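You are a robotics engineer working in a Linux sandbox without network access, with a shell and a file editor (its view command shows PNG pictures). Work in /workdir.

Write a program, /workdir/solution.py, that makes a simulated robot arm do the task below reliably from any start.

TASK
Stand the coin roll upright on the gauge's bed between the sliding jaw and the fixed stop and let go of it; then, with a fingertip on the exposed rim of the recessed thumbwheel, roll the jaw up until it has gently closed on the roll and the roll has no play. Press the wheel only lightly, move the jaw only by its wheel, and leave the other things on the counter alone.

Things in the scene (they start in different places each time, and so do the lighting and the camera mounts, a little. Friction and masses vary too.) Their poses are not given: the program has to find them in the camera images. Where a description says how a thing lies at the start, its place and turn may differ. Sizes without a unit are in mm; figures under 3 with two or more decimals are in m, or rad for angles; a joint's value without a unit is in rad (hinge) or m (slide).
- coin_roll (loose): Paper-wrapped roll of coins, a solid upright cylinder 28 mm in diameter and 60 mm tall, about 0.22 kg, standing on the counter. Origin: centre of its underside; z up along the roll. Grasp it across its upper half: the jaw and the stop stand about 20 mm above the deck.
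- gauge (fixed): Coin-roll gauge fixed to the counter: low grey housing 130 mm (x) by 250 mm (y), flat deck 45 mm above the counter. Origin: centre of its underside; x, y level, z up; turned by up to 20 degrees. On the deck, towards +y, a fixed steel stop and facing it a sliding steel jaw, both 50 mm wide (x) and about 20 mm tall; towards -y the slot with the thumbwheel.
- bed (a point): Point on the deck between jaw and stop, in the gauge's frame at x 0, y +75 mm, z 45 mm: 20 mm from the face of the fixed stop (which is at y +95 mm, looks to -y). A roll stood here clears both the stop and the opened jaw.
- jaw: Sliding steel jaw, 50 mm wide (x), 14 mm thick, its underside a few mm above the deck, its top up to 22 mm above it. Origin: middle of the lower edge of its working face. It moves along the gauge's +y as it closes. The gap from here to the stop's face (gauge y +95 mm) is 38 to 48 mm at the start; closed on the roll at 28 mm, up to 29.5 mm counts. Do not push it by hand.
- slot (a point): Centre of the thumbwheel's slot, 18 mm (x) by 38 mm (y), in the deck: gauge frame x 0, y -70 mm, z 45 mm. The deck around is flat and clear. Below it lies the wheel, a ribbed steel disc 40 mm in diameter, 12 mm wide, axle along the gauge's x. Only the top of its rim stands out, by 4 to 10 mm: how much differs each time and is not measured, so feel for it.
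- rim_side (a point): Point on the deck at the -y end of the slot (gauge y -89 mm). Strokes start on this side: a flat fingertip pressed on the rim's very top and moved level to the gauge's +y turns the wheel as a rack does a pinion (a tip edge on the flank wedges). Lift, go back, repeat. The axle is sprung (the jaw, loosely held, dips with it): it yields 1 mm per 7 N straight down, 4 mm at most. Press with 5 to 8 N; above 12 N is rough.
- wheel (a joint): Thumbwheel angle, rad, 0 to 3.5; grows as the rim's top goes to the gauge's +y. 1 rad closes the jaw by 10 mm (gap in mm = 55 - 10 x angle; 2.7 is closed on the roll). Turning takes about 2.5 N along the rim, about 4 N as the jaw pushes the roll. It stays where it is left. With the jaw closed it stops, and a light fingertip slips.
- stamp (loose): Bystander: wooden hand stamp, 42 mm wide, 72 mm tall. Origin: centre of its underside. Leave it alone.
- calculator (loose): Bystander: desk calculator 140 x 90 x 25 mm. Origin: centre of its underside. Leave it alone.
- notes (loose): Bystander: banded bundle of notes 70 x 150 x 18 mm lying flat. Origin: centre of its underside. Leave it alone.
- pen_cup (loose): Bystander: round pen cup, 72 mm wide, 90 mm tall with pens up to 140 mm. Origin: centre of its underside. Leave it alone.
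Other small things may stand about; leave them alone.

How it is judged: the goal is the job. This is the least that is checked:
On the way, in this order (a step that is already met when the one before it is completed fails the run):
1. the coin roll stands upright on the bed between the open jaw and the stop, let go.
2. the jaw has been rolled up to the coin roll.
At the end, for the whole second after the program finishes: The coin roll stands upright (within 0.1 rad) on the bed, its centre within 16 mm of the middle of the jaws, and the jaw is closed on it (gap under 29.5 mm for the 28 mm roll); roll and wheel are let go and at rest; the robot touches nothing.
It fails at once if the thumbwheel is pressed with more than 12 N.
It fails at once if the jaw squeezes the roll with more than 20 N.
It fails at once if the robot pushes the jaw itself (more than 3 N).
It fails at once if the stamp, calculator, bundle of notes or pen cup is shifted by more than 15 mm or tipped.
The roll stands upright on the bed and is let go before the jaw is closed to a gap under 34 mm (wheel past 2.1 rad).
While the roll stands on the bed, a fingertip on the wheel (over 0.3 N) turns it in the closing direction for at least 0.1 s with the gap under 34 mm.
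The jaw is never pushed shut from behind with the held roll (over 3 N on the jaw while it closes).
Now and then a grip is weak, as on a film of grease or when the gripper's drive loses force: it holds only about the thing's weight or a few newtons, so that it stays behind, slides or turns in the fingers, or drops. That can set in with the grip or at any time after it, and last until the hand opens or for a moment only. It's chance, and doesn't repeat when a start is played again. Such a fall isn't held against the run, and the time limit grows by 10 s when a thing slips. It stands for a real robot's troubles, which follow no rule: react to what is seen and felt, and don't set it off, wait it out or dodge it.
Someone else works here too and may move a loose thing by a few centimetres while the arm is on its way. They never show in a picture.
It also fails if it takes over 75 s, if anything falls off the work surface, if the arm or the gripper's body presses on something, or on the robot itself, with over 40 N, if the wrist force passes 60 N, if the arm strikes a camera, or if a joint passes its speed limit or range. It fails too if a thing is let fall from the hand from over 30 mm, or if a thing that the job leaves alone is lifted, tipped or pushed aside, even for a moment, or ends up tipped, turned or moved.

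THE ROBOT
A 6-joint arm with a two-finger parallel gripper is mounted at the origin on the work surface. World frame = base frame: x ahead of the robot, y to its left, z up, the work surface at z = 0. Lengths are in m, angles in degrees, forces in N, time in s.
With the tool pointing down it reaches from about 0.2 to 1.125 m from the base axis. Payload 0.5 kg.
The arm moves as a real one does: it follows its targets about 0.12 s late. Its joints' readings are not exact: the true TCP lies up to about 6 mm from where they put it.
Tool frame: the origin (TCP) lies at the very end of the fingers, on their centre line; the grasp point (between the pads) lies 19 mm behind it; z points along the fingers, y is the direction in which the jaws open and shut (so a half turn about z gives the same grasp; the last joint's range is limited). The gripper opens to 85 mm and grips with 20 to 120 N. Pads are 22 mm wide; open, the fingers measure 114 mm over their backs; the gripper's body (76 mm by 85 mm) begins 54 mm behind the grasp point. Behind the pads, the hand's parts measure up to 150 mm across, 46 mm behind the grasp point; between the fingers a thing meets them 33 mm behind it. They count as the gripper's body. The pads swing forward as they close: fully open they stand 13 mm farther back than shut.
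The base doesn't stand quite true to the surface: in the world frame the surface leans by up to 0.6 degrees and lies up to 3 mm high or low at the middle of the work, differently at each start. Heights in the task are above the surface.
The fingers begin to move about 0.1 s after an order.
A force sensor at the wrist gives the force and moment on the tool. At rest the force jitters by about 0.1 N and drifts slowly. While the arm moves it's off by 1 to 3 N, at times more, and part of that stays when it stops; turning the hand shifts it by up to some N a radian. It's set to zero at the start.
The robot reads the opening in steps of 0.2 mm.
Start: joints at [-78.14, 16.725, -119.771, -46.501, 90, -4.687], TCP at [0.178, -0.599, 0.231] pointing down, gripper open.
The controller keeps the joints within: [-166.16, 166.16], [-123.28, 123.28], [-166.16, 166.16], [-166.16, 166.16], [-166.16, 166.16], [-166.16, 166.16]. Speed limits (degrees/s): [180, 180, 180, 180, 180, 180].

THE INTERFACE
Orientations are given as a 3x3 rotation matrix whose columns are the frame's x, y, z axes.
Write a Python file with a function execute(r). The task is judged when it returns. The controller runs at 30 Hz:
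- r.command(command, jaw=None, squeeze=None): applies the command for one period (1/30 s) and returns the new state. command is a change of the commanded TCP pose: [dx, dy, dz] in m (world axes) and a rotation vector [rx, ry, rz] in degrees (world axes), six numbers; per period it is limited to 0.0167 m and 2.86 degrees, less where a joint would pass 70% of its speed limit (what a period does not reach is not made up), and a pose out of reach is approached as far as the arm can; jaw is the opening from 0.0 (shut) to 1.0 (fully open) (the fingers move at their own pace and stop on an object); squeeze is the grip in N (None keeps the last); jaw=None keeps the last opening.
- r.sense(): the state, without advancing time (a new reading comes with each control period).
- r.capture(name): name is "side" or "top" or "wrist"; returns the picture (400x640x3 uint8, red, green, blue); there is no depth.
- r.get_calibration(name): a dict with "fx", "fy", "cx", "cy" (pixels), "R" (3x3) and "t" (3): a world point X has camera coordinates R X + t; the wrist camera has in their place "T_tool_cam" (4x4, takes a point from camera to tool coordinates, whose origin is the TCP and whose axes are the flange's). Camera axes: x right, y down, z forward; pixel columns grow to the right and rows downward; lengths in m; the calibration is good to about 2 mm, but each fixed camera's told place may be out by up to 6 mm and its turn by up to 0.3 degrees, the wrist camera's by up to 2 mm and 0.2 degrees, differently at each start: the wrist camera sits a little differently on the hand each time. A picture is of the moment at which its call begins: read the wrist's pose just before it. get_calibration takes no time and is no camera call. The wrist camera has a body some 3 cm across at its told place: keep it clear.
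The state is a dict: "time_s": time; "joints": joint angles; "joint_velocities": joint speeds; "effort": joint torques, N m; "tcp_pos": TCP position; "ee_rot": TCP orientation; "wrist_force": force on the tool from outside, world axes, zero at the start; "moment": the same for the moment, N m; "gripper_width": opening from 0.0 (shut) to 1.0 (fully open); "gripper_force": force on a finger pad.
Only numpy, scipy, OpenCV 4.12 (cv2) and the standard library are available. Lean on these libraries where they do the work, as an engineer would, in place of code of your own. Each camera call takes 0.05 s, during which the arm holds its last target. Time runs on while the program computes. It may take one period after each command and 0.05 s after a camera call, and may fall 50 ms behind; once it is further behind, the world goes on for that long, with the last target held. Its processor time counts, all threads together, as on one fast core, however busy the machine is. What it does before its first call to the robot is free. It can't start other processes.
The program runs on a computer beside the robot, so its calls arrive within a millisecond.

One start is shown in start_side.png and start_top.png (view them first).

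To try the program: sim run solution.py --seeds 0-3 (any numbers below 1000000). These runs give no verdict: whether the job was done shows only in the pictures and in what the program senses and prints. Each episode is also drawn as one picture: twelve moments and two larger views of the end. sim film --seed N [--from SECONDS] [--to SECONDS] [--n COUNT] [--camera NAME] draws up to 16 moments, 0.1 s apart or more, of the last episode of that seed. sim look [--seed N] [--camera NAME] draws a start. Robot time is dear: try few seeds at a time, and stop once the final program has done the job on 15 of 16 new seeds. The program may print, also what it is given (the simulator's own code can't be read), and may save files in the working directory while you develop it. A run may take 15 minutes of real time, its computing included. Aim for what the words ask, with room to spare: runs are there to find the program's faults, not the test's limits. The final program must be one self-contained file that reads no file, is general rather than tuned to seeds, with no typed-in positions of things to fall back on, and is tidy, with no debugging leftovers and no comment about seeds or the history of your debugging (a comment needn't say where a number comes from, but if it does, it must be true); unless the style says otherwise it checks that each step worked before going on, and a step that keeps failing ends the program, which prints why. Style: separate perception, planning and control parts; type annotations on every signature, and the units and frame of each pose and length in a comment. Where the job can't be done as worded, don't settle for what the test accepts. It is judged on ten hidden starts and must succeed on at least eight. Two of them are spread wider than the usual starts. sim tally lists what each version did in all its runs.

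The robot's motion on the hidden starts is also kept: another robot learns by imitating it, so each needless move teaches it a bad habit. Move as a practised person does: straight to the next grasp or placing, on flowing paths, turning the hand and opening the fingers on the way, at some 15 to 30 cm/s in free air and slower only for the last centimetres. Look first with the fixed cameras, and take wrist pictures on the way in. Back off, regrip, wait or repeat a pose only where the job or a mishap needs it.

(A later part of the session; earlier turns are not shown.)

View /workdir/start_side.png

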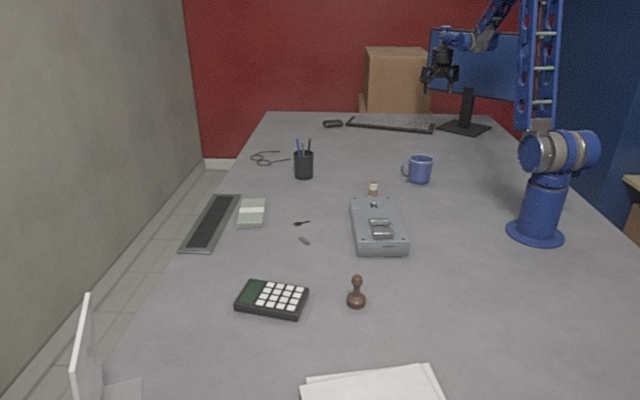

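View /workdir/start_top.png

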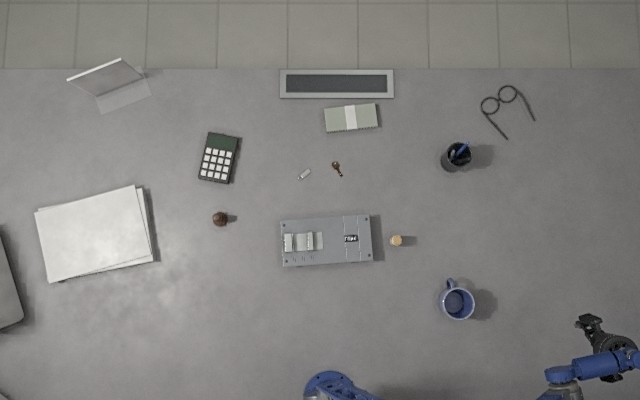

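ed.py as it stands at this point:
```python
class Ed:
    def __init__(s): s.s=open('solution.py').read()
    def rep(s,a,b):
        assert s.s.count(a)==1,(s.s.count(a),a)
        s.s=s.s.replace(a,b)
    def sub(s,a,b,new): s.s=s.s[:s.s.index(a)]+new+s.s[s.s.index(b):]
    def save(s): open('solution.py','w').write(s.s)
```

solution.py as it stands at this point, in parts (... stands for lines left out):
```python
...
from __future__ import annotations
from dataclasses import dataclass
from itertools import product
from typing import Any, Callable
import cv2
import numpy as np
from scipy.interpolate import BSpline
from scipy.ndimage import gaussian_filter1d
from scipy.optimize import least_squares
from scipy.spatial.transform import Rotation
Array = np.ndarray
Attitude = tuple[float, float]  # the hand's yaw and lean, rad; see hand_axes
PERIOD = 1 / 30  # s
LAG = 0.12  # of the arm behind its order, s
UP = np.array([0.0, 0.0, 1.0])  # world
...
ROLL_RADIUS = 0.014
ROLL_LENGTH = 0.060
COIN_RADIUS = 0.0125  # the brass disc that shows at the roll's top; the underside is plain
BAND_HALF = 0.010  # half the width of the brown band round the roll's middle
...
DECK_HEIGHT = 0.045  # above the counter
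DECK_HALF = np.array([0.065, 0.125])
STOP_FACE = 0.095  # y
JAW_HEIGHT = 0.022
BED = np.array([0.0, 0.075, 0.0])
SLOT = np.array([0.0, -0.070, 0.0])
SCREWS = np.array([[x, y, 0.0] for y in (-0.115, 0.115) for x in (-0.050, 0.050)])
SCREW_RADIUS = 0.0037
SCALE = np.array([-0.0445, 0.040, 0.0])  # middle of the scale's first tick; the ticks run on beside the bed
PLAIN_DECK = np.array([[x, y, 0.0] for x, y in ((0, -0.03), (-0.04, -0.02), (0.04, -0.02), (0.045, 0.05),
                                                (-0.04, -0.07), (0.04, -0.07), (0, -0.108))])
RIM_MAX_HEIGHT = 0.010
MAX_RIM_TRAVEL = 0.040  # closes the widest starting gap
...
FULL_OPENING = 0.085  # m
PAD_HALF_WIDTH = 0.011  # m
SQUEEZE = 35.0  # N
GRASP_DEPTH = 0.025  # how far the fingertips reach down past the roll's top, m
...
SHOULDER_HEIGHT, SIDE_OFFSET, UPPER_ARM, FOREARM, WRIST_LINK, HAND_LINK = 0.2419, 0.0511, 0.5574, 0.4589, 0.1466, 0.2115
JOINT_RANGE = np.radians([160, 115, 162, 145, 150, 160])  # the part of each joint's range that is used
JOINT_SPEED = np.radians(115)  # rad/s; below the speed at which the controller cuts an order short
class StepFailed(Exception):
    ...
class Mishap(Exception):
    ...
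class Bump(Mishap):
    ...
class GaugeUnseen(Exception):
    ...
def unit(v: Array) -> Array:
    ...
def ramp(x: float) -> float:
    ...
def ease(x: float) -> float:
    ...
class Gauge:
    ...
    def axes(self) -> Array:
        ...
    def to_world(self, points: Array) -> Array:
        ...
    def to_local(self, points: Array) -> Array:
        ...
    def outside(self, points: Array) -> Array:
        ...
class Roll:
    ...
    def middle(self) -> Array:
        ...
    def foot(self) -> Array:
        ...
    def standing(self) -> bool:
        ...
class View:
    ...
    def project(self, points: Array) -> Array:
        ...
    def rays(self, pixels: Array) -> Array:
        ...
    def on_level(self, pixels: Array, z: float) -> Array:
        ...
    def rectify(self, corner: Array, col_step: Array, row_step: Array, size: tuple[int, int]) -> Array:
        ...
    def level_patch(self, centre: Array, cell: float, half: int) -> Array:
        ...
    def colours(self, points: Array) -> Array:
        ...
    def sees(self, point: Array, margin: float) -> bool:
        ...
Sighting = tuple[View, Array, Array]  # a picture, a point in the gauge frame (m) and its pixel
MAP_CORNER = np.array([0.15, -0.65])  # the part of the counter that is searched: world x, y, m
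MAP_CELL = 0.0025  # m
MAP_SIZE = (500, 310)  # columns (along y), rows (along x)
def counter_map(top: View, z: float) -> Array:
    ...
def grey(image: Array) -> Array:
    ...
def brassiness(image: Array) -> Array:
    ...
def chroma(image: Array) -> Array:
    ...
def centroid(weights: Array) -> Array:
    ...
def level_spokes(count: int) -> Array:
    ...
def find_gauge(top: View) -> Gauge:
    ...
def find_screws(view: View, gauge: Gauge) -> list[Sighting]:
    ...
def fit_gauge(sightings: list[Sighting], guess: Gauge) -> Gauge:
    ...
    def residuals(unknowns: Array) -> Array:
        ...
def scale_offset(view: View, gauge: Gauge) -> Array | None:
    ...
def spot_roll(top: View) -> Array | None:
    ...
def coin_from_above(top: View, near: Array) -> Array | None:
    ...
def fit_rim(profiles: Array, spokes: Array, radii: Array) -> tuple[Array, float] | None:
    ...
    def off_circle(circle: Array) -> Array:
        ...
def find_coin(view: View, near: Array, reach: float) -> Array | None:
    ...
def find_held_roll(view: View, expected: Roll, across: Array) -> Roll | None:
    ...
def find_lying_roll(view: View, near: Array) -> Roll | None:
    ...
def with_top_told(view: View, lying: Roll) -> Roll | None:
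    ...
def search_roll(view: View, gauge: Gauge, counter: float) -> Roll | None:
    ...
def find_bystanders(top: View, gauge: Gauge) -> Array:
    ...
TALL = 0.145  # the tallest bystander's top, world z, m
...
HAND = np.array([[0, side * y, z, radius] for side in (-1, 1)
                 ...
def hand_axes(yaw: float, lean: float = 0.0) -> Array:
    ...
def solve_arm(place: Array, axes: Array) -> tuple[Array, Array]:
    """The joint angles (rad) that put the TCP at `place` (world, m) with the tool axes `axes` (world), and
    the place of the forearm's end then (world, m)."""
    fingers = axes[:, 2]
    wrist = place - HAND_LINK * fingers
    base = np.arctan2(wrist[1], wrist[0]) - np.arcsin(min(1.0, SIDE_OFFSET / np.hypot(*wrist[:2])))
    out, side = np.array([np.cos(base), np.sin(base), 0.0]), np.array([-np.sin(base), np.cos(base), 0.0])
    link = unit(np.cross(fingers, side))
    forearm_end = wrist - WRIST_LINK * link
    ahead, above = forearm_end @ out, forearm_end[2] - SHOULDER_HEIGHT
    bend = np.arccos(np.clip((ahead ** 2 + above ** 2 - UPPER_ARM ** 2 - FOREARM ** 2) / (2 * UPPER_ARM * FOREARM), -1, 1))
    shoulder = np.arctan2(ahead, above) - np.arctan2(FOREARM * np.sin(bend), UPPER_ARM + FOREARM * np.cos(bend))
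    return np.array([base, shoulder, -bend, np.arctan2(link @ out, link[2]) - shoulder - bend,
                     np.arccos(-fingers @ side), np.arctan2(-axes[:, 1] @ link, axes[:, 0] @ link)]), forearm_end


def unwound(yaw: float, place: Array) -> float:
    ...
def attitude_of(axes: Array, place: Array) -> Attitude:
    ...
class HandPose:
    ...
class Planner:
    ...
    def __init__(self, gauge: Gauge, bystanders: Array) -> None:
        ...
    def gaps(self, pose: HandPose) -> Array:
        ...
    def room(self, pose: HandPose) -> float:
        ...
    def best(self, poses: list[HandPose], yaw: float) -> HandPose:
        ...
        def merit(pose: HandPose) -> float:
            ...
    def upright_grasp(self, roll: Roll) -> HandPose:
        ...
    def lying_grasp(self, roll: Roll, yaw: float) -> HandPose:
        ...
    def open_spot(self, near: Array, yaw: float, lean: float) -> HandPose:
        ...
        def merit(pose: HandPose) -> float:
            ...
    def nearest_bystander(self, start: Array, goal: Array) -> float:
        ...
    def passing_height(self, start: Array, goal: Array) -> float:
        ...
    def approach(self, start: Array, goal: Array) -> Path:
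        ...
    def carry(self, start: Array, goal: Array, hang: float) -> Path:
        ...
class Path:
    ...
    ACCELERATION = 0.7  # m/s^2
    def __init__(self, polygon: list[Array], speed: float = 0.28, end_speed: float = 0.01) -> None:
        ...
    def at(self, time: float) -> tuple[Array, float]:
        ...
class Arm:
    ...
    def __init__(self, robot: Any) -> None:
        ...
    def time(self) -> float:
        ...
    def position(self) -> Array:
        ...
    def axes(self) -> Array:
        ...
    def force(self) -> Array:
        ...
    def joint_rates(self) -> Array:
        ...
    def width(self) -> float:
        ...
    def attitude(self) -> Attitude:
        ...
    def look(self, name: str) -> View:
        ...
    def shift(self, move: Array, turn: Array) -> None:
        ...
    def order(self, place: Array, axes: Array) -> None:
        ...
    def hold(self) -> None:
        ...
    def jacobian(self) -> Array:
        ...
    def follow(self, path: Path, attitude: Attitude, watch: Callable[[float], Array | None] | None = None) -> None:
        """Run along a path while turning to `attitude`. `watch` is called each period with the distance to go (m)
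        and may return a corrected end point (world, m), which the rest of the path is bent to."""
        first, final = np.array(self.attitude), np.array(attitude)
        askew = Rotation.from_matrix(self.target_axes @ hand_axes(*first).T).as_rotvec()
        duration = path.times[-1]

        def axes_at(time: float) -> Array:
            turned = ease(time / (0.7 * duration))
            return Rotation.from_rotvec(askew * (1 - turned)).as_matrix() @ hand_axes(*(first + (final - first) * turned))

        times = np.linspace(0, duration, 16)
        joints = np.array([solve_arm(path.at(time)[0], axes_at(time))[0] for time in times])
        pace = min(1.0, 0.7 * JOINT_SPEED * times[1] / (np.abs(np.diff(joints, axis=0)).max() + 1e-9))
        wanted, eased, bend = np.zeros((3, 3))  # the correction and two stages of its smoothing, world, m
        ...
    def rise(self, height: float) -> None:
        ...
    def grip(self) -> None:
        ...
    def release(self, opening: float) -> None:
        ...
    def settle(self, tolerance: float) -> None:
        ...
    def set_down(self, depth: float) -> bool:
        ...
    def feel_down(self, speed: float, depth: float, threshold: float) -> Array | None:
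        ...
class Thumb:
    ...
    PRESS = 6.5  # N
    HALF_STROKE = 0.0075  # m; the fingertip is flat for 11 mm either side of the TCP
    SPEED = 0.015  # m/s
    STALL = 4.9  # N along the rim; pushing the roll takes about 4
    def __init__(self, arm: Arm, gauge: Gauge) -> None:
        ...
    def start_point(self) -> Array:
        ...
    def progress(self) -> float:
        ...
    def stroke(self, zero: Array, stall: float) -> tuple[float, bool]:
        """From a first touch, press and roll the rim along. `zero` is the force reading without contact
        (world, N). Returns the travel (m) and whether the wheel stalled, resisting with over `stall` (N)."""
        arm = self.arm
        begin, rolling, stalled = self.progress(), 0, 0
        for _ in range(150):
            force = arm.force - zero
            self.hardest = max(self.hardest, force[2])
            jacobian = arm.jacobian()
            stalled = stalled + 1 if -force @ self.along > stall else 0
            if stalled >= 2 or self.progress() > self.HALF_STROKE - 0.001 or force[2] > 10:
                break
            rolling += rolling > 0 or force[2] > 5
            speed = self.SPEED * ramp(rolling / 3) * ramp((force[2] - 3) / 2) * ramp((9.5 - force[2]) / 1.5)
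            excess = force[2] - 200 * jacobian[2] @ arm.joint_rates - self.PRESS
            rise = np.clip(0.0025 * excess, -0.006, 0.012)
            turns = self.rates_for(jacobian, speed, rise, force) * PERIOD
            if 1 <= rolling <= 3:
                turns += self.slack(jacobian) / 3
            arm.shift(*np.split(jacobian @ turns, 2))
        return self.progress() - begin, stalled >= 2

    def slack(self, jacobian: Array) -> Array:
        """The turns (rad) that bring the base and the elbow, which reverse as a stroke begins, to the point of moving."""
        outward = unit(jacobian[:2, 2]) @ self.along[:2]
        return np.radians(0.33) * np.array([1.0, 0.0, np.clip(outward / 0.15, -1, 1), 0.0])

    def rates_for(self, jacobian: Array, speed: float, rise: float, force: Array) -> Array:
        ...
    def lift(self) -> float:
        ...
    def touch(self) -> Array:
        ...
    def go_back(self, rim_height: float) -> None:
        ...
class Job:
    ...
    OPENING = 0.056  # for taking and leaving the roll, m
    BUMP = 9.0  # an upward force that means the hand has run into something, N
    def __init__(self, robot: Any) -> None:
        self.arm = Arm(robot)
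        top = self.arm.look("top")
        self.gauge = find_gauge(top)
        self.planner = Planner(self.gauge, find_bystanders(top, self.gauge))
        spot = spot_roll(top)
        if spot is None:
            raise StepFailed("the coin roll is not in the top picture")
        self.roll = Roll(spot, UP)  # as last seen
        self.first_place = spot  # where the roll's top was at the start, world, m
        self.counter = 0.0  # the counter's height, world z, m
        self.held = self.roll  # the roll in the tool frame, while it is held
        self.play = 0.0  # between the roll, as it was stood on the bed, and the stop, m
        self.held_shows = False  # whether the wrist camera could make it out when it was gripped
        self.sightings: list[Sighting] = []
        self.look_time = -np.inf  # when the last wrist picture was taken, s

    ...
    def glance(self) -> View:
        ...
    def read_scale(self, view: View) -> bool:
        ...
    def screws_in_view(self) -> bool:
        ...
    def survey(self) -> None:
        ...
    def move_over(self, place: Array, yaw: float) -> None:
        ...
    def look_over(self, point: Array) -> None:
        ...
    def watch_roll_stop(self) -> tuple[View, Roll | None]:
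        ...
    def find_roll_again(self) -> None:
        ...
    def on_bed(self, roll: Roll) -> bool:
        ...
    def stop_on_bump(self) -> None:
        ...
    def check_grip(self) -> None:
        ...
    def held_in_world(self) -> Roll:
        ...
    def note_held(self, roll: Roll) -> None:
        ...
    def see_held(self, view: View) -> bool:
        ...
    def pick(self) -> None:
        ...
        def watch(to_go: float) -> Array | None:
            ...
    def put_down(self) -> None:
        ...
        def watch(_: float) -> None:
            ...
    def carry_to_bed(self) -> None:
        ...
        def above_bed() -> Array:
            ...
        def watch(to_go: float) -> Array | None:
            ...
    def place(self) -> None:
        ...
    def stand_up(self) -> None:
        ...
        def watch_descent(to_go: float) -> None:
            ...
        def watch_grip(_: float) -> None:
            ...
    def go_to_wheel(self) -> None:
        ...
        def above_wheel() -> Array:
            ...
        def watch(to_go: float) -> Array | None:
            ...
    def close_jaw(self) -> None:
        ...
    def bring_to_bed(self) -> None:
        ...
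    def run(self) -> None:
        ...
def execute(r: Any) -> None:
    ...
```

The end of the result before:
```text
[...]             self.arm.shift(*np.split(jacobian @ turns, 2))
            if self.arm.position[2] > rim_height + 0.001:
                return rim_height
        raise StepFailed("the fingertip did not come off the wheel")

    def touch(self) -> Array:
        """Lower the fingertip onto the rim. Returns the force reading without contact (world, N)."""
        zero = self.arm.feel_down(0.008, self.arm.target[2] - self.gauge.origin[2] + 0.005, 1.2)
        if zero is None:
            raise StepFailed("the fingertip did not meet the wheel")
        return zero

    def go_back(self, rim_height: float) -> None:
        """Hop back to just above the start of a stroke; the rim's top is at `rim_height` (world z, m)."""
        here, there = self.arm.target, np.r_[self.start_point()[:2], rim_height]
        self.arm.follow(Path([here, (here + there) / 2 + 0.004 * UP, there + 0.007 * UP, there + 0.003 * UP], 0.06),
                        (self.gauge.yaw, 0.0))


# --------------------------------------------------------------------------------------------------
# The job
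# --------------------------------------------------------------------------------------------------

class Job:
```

```bash
cd /workdir; python3 - <<'E'
from ed import Ed
e=Ed()
e.rep('''            return Rotation.from_rotvec(askew * (1 - turned)).as_matrix() @ hand_axes(*(first + (final - first) * turned))
''','''            rest = Rotation.from_rotvec(askew * (1 - turned)).as_matrix()
            return rest @ hand_axes(*(first + (final - first) * turned))
''')
e.rep('''        def axes_at(time: float) -> Array:
''','''        def axes_at(time: float) -> Array:
            """The tool axes (world) at a time along the path; the turn is over before the last stretch."""
''')
e.rep('''"""The turns (rad) that bring the base and the elbow, which reverse as a stroke begins, to the point of moving."""''','''"""The turns (rad) that bring base and elbow, which reverse as a stroke begins, to the point of moving."""''')
e.rep('''    bend = np.arccos(np.clip((ahead ** 2 + above ** 2 - UPPER_ARM ** 2 - FOREARM ** 2) / (2 * UPPER_ARM * FOREARM), -1, 1))
''','''    cosine = (ahead ** 2 + above ** 2 - UPPER_ARM ** 2 - FOREARM ** 2) / (2 * UPPER_ARM * FOREARM)
    bend = np.arccos(np.clip(cosine, -1, 1))
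''')
e.rep("            excess = force[2] - 200 * jacobian[2] @ arm.joint_rates - self.PRESS\n            rise = np.clip(0.0025 * excess, -0.006, 0.012)\n","            excess = force[2] - 200 * jacobian[2] @ arm.joint_rates - self.PRESS  # as it will be next period, N\n            rise = np.clip(0.0025 * excess, -0.006, 0.012)  # m/s\n")
e.rep("        begin, rolling, stalled = self.progress(), 0, 0\n","        begin = self.progress()  # m\n        rolling = stalled = 0  # periods since the press was reached; periods in a row over the stall force\n")
e.rep("self.held = self.roll  # the roll in the tool frame, while it is held","self.held = Roll(-GRASP_DEPTH * UP, -UP)  # the roll in the tool frame, while it is held")
e.rep("        self.play = 0.0  # between the roll, as it was stood on the bed, and the stop, m\n        self.held_shows = False  # whether the wrist camera could make it out when it was gripped\n","        self.held_shows = False  # whether the wrist camera could make it out when it was gripped\n        self.play = 0.0  # between the roll, as it was stood on the bed, and the stop, m\n")
e.save()
import ast
t=ast.parse(e.s)
for n in ast.walk(t):
    if isinstance(n,ast.FunctionDef):
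        assert n.returns is not None and all(a.annotation or a.arg=='self' for a in n.args.args),n.name
    assert not isinstance(n,ast.Lambda)
import re
for n in t.body:
    for name in ([n.name] if hasattr(n,'name') else [x.id for x in ast.walk(n) if isinstance(x,ast.Name) and isinstance(x.ctx,ast.Store)]):
        if len(re.findall(r'\b'+name+r'\b',e.s))<2:print('unused',name)
E
awk 'length>120{print FNR": "length}' solution.py; sim run solution.py --seeds 200-207
```

```text
unused execute
seed 200: ran (19.72 s)
  peaks (forces smoothed over 0.04 s; joint_speed as a share of its limit): {'wrist_N': 9.38, 'joint_speed': 0.29}
  printed:
    The jaw is closed: the wheel stalled and the roll moved 5.1 mm of its 4.0 mm of play. The hardest press was 8.0 N.
seed 201: ran (18.78 s)
  peaks (forces smoothed over 0.04 s; joint_speed as a share of its limit): {'wrist_N': 7.82, 'joint_speed': 0.21}
  printed:
    At 5.7 s the roll was slipping in the hand; looking for the roll.
    The jaw is closed: the wheel stalled and the roll moved 6.0 mm of its 5.9 mm of play. The hardest press was 7.4 N.
seed 202: ran (17.45 s)
  peaks (forces smoothed over 0.04 s; joint_speed as a share of its limit): {'wrist_N': 11.7, 'joint_speed': 0.2}
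  printed:
    The jaw is closed: the wheel stalled and the roll moved 6.2 mm of its 5.8 mm of play. The hardest press was 7.4 N.
seed 203: ran (15.45 s)
  peaks (forces smoothed over 0.04 s; joint_speed as a share of its limit): {'wrist_N': 8.94, 'joint_speed': 0.28}; upsets: ['coin_roll was moved 23 mm at 1.7 s']
  printed:
    The jaw is closed: the wheel stalled and the roll moved 5.7 mm of its 5.4 mm of play. The hardest press was 7.6 N.
seed 204: ran (15.6 s)
  peaks (forces smoothed over 0.04 s; joint_speed as a share of its limit): {'wrist_N': 9.48, 'joint_speed': 0.27}
  printed:
    The jaw is closed: the wheel stalled and the roll moved 6.1 mm of its 6.6 mm of play. The hardest press was 7.8 N.
seed 205: ran (19.08 s)
  peaks (forces smoothed over 0.04 s; joint_speed as a share of its limit): {'wrist_N': 9.19, 'joint_speed': 0.27}; upsets: ['coin_roll was moved 21 mm at 2.0 s']
  printed:
    At 2.1 s the roll has been moved too close to something for this grasp; looking for the roll.
    The jaw is closed: the wheel stalled and the roll moved 5.1 mm of its 5.0 mm of play. The hardest press was 7.6 N.
seed 206: ran (15.1 s)
  peaks (forces smoothed over 0.04 s; joint_speed as a share of its limit): {'wrist_N': 8.44, 'joint_speed': 0.27}; upsets: ['coin_roll was moved 22 mm at 1.7 s']
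  printed:
    The jaw is closed: the wheel stalled and the roll moved 3.6 mm of its 3.6 mm of play. The hardest press was 7.1 N.
seed 207: ran (16.8 s)
  peaks (forces smoothed over 0.04 s; joint_speed as a share of its limit): {'wrist_N': 9.66, 'joint_speed': 0.27}; upsets: ['coin_roll was moved 16 mm at 1.8 s']
  printed:
    The jaw is closed: the wheel stalled and the roll moved 6.2 mm of its 5.7 mm of play. The hardest press was 7.9 N.
seed 200 drawn, picture: /workdir/pics/film_50_200.png
seed 201 drawn, picture: /workdir/pics/film_50_201.png
seed 202 drawn, picture: /workdir/pics/film_50_202.png
seed 203 drawn, picture: /workdir/pics/film_50_203.png
seed 204 drawn, picture: /workdir/pics/film_50_204.png
seed 205 drawn, picture: /workdir/pics/film_50_205.png
seed 206 drawn, picture: /workdir/pics/film_50_206.png
seed 207 drawn, picture: /workdir/pics/film_50_207.png
8 run
```

View /workdir/pics/film_50_201.png

View /workdir/pics/film_50_205.png

```bash
cd /workdir; sim film --seed 201 --from 3 --to 7.5 --n 16 --camera wrist
```

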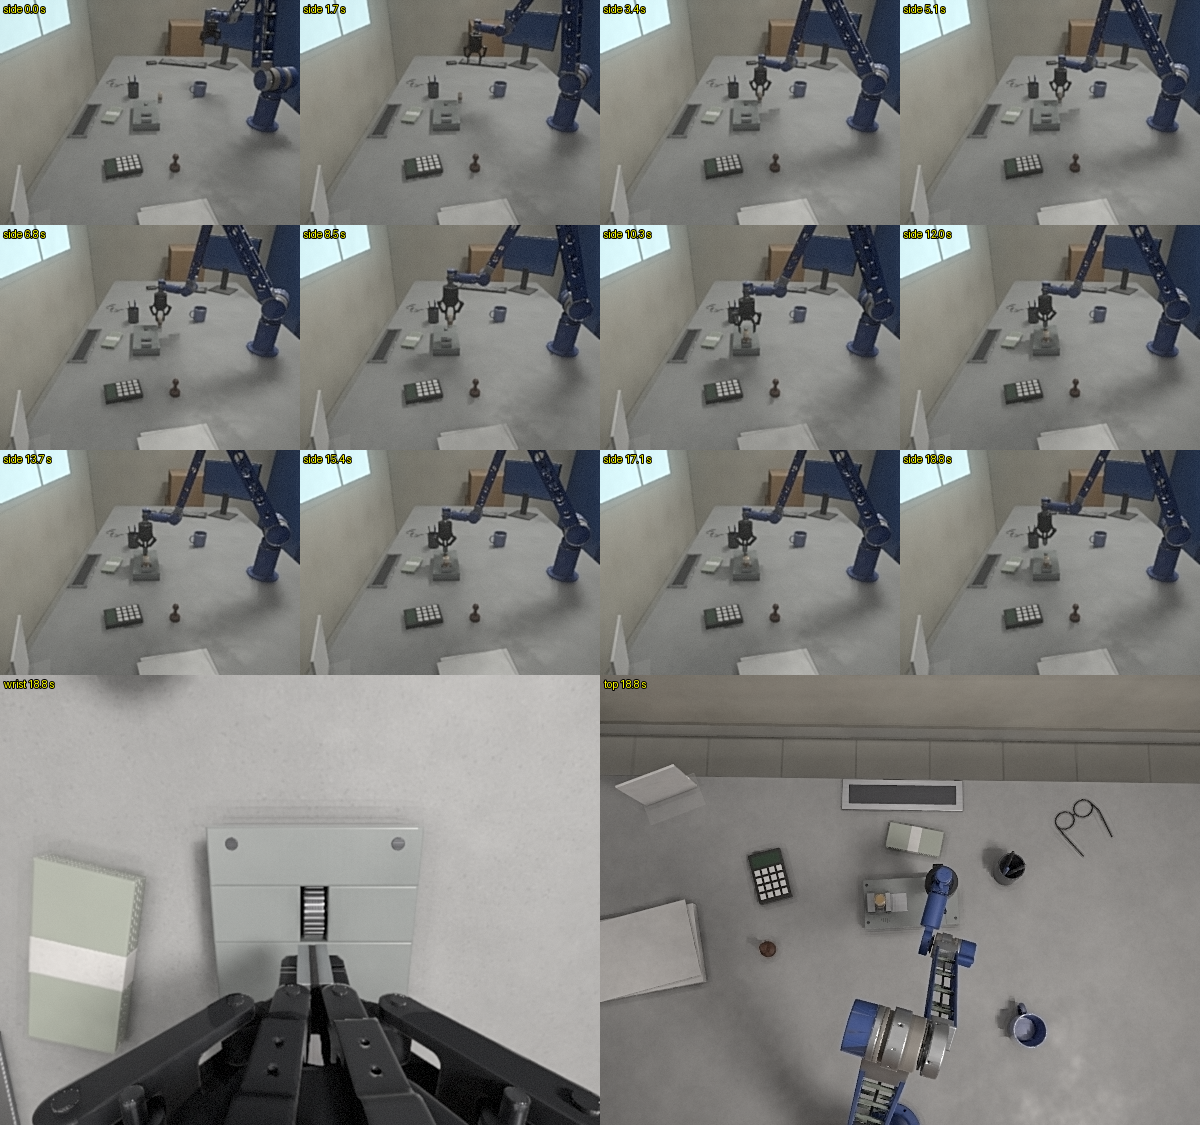

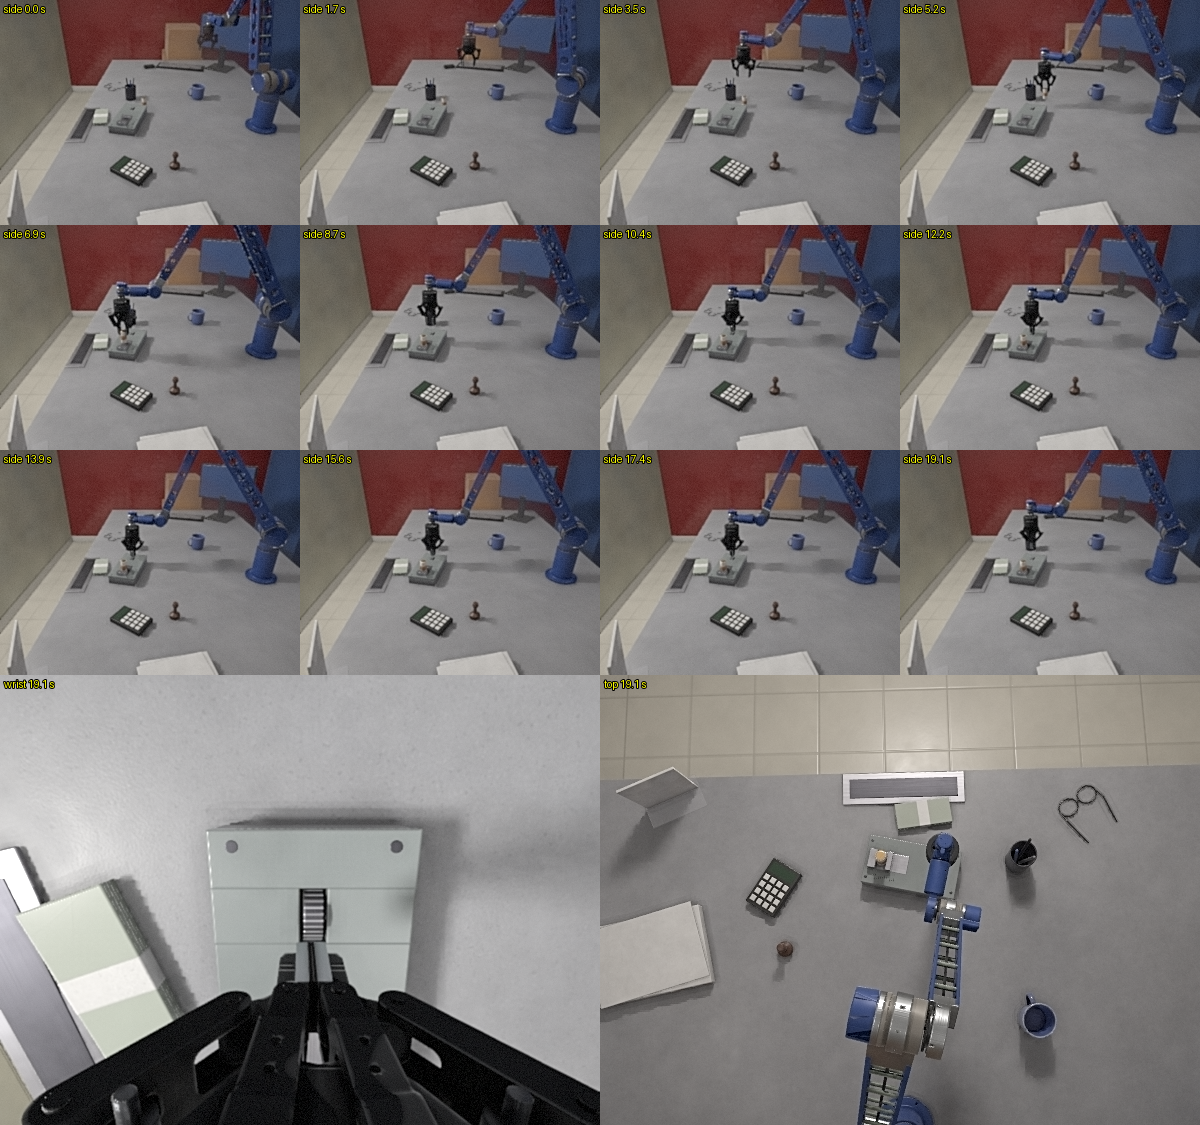

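```text
picture: /workdir/pics/part_2_201.png
```

View /workdir/pics/part_2_201.png

```bash
cd /workdir; sim run solution.py --seeds 208-215 | grep -v drawn
```

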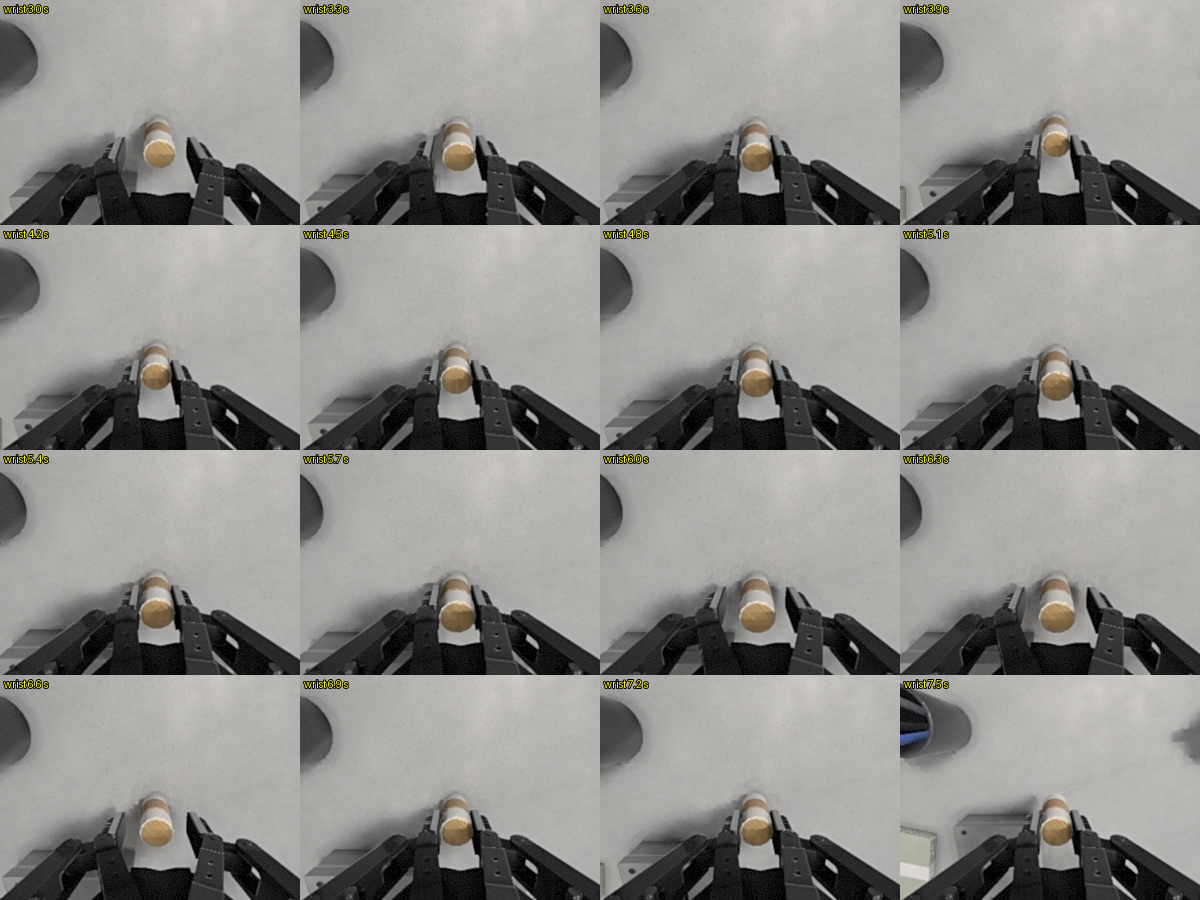

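```text
seed 208: ran (17.18 s)
  peaks (forces smoothed over 0.04 s; joint_speed as a share of its limit): {'wrist_N': 12.1, 'joint_speed': 0.22}
  printed:
    The jaw is closed: the wheel stalled and the roll moved 6.3 mm of its 5.9 mm of play. The hardest press was 7.3 N.
seed 209: ran (17.67 s)
  peaks (forces smoothed over 0.04 s; joint_speed as a share of its limit): {'wrist_N': 8.98, 'joint_speed': 0.32}
  printed:
    The jaw is closed: the wheel stalled and the roll moved 6.5 mm of its 6.6 mm of play. The hardest press was 7.6 N.
seed 210: ran (15.53 s)
  peaks (forces smoothed over 0.04 s; joint_speed as a share of its limit): {'wrist_N': 9.72, 'joint_speed': 0.21}; upsets: ['coin_roll was moved 23 mm at 1.8 s']
  printed:
    The jaw is closed: the wheel stalled and the roll moved 5.2 mm of its 4.9 mm of play. The hardest press was 7.3 N.
seed 211: ran (17.97 s)
  peaks (forces smoothed over 0.04 s; joint_speed as a share of its limit): {'wrist_N': 9.66, 'joint_speed': 0.21}; upsets: ['coin_roll was moved 22 mm at 2.2 s']
  printed:
    The jaw is closed: the wheel stalled and the roll moved 5.3 mm of its 5.1 mm of play. The hardest press was 7.5 N.
seed 212: ran (16.85 s)
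  peaks (forces smoothed over 0.04 s; joint_speed as a share of its limit): {'wrist_N': 11.73, 'joint_speed': 0.2}
  printed:
    The jaw is closed: the wheel stalled and the roll moved 5.3 mm of its 4.2 mm of play. The hardest press was 7.0 N.
seed 213: ran (17.82 s)
  peaks (forces smoothed over 0.04 s; joint_speed as a share of its limit): {'wrist_N': 7.93, 'joint_speed': 0.25}
  printed:
    The jaw is closed: the wheel stalled and the roll moved 5.9 mm of its 5.6 mm of play. The hardest press was 7.3 N.
seed 214: ran (16.68 s)
  peaks (forces smoothed over 0.04 s; joint_speed as a share of its limit): {'wrist_N': 11.69, 'joint_speed': 0.24}; upsets: ['coin_roll was moved 24 mm at 1.5 s']
  printed:
    The jaw is closed: the wheel stalled and the roll moved 6.6 mm of its 6.0 mm of play. The hardest press was 7.5 N.
seed 215: ran (15.17 s)
  peaks (forces smoothed over 0.04 s; joint_speed as a share of its limit): {'wrist_N': 7.77, 'joint_speed': 0.18}; upsets: ['coin_roll was moved 25 mm at 1.3 s']
  printed:
    The jaw is closed: the wheel stalled and the roll moved 6.5 mm of its 6.2 mm of play. The hardest press was 7.2 N.
8 run
```

```bash
cd /workdir && sim tally | tail -30; ls pics | grep -E "_2[01][0-9]\.png"; python3 -c "
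import cv2,glob
f=sorted(glob.glob('pics/film_5x_2[01][0-9].png'));print(len(f),cv2.imread(f[0]).shape)"; python3 -m py_compile solution.py && wc -l solution.py
```

View /workdir/pics/film_5x_210.png

```text
versions 1-5: 7 runs
version 6, dev.py: 4 runs, on seeds 4-5,8-9; peak wrist force 21 N, highest fall 0 mm, largest shift of a thing to be left alone 0 mm
version 7, dev.py: 4 runs, on seeds 5,9-11; peak wrist force 11 N, highest fall 0 mm, largest shift of a thing to be left alone 0 mm
version 8, dev.py: 1 runs, on seeds 12; peak wrist force 13 N, highest fall 0 mm, largest shift of a thing to be left alone 0 mm
version 9, dev.py: 2 runs, on seeds 13-14; peak wrist force 21 N, highest fall 74 mm, largest shift of a thing to be left alone 0 mm
version 10, dev.py: 2 runs, on seeds 15-16; peak wrist force 11 N, highest fall 58 mm, largest shift of a thing to be left alone 0 mm
version 11, dev.py: 2 runs, on seeds 13-14; peak wrist force 9 N, highest fall 74 mm, largest shift of a thing to be left alone 0 mm
version 12, dev.py: 2 runs, on seeds 17-18; peak wrist force 28 N, highest fall 32 mm, largest shift of a thing to be left alone 0 mm
version 13, dev.py: 8 runs, on seeds 20-27; peak wrist force 11 N, highest fall 0 mm, largest shift of a thing to be left alone 0 mm
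version 14, dev.py: 6 runs, on seeds 106,114,118-119,123,140; peak wrist force 9 N, highest fall 0 mm, largest shift of a thing to be left alone 0 mm
version 15, dev.py: 2 runs, on seeds 106,140; peak wrist force 9 N, highest fall 0 mm, largest shift of a thing to be left alone 0 mm
version 16, dev.py: 2 runs, on seeds 30-31; peak wrist force 29 N, highest fall 20 mm, largest shift of a thing to be left alone 0 mm
version 17, solution.py as it stands: 16 runs, on seeds 200-215; peak wrist force 12 N, highest fall 0 mm, largest shift of a thing to be left alone 0 mm
film_50_200.png
film_50_201.png
film_50_202.png
film_50_203.png
film_50_204.png
film_50_205.png
film_50_206.png
film_50_207.png
film_58_208.png
film_58_209.png
film_58_210.png
film_58_211.png
film_58_212.png
film_58_213.png
film_58_214.png
film_58_215.png
part_2_201.png
1317 solution.py
Traceback (most recent call last):
  File "<string>", line 3, in <module>
    f=sorted(glob.glob('pics/film_5x_2[01][0-9].png'));print(len(f),cv2.imread(f[0]).shape)
                                                                               ~^^^
IndexError: list index out of range
```

```text
The path /workdir/pics/film_5x_210.png does not exist. Please provide a valid path.
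```

View /workdir/pics/film_58_210.png

```bash
cd /workdir && python3 -c "
import cv2;print(cv2.imread('pics/film_58_210.png').shape)"; sim tally | head -5
```

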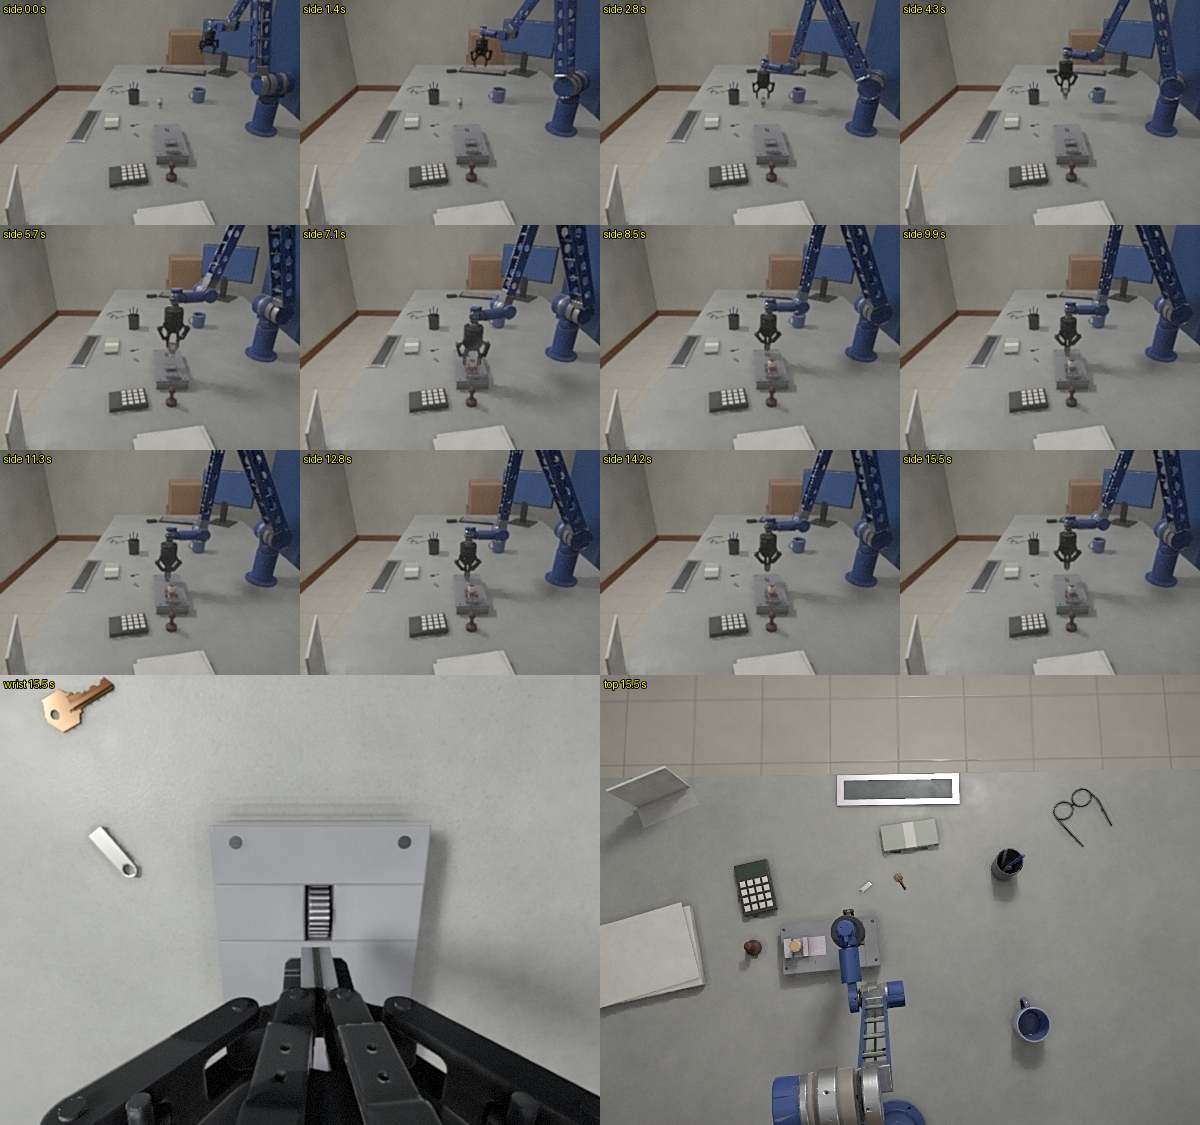

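```text
(1125, 1200, 3)
versions 1-5: 7 runs
version 6, dev.py: 4 runs, on seeds 4-5,8-9; peak wrist force 21 N, highest fall 0 mm, largest shift of a thing to be left alone 0 mm
version 7, dev.py: 4 runs, on seeds 5,9-11; peak wrist force 11 N, highest fall 0 mm, largest shift of a thing to be left alone 0 mm
version 8, dev.py: 1 runs, on seeds 12; peak wrist force 13 N, highest fall 0 mm, largest shift of a thing to be left alone 0 mm
version 9, dev.py: 2 runs, on seeds 13-14; peak wrist force 21 N, highest fall 74 mm, largest shift of a thing to be left alone 0 mm
```

```bash
cd /workdir && python3 -c "
import cv2,glob,numpy as np
f=sorted(glob.glob('pics/film_5[08]_2*.png'),key=lambda s:s[-7:])
t=[]
for p in f:
    c=cv2.imread(p)[675+170:675+350,600+110:600+330]
    c=cv2.resize(c,None,fx=1.8,fy=1.8,interpolation=cv2.INTER_CUBIC)
    cv2.putText(c,p[-7:-4],(4,18),0,.6,(0,255,255),2);t.append(c)
cv2.imwrite('/tmp/ends.png',np.vstack([np.hstack(t[i:i+4]) for i in range(0,16,4)]))"
```

View /tmp/ends.png

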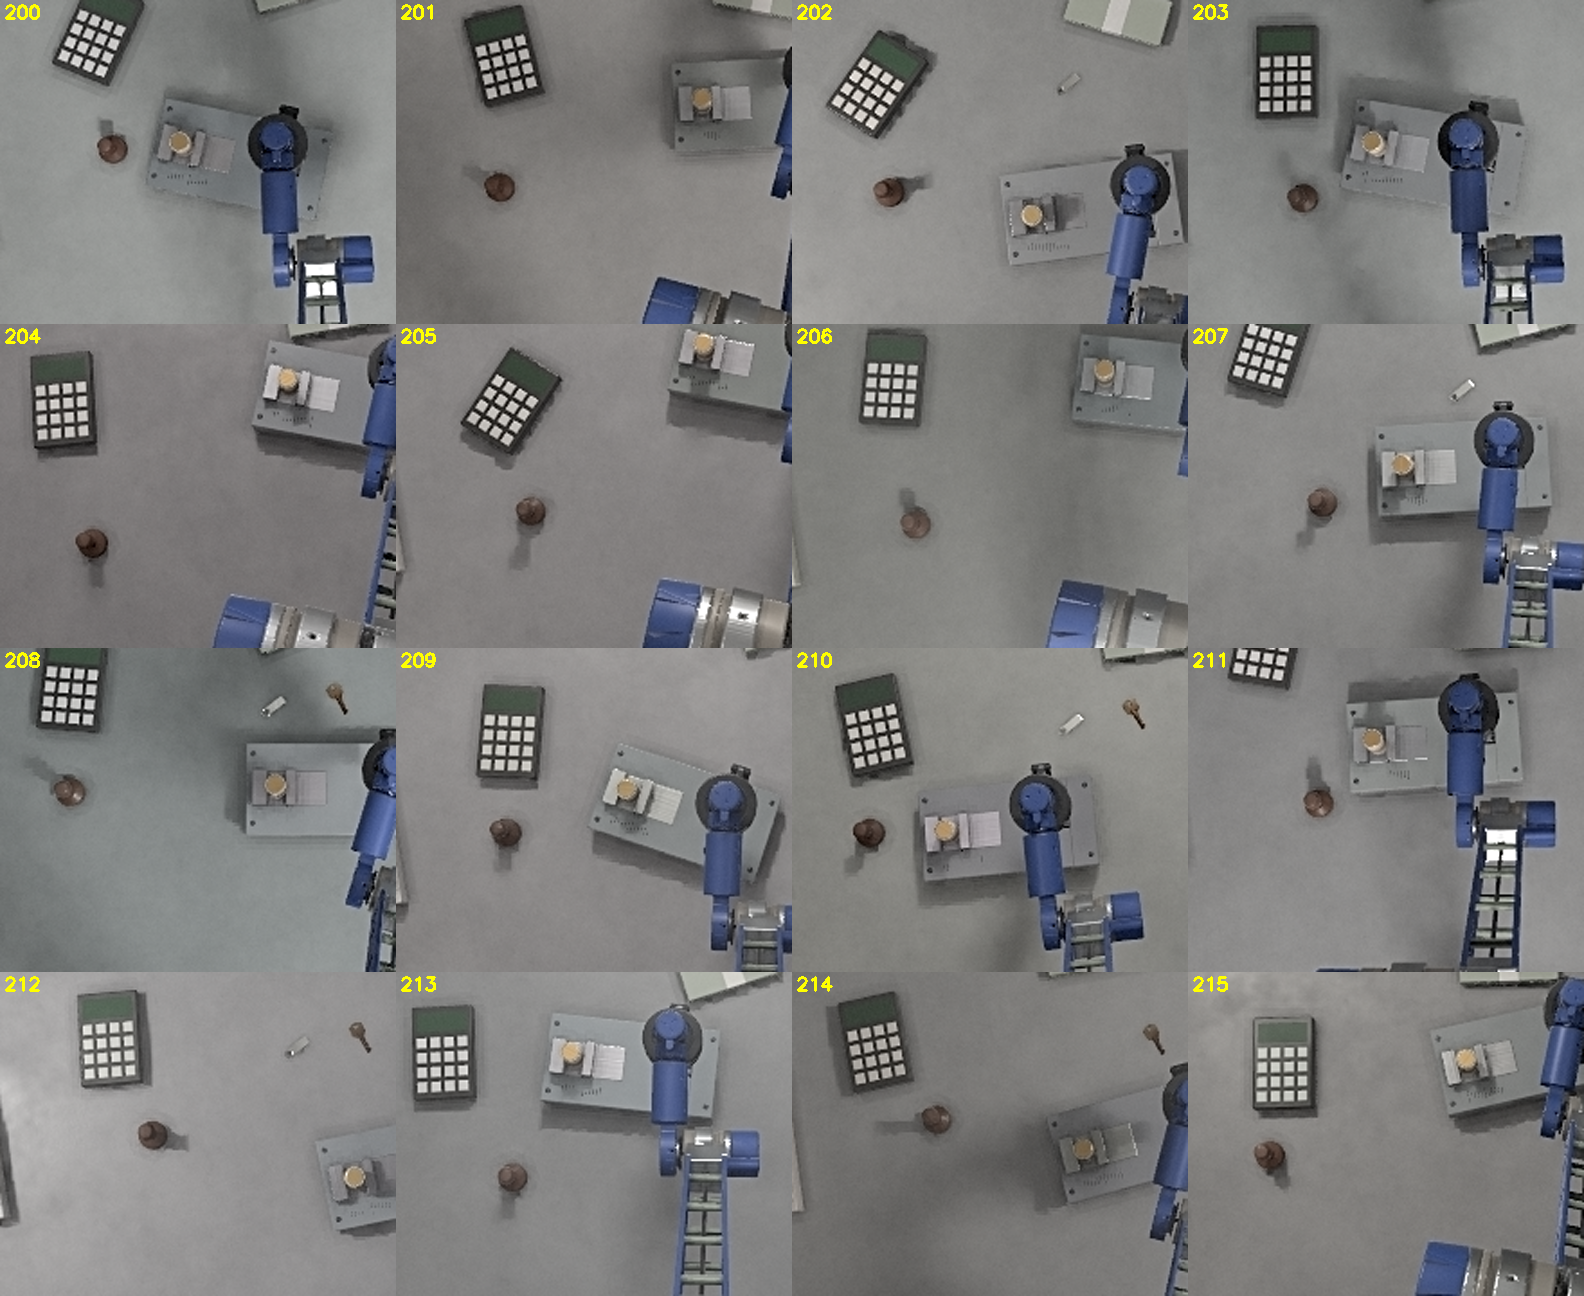

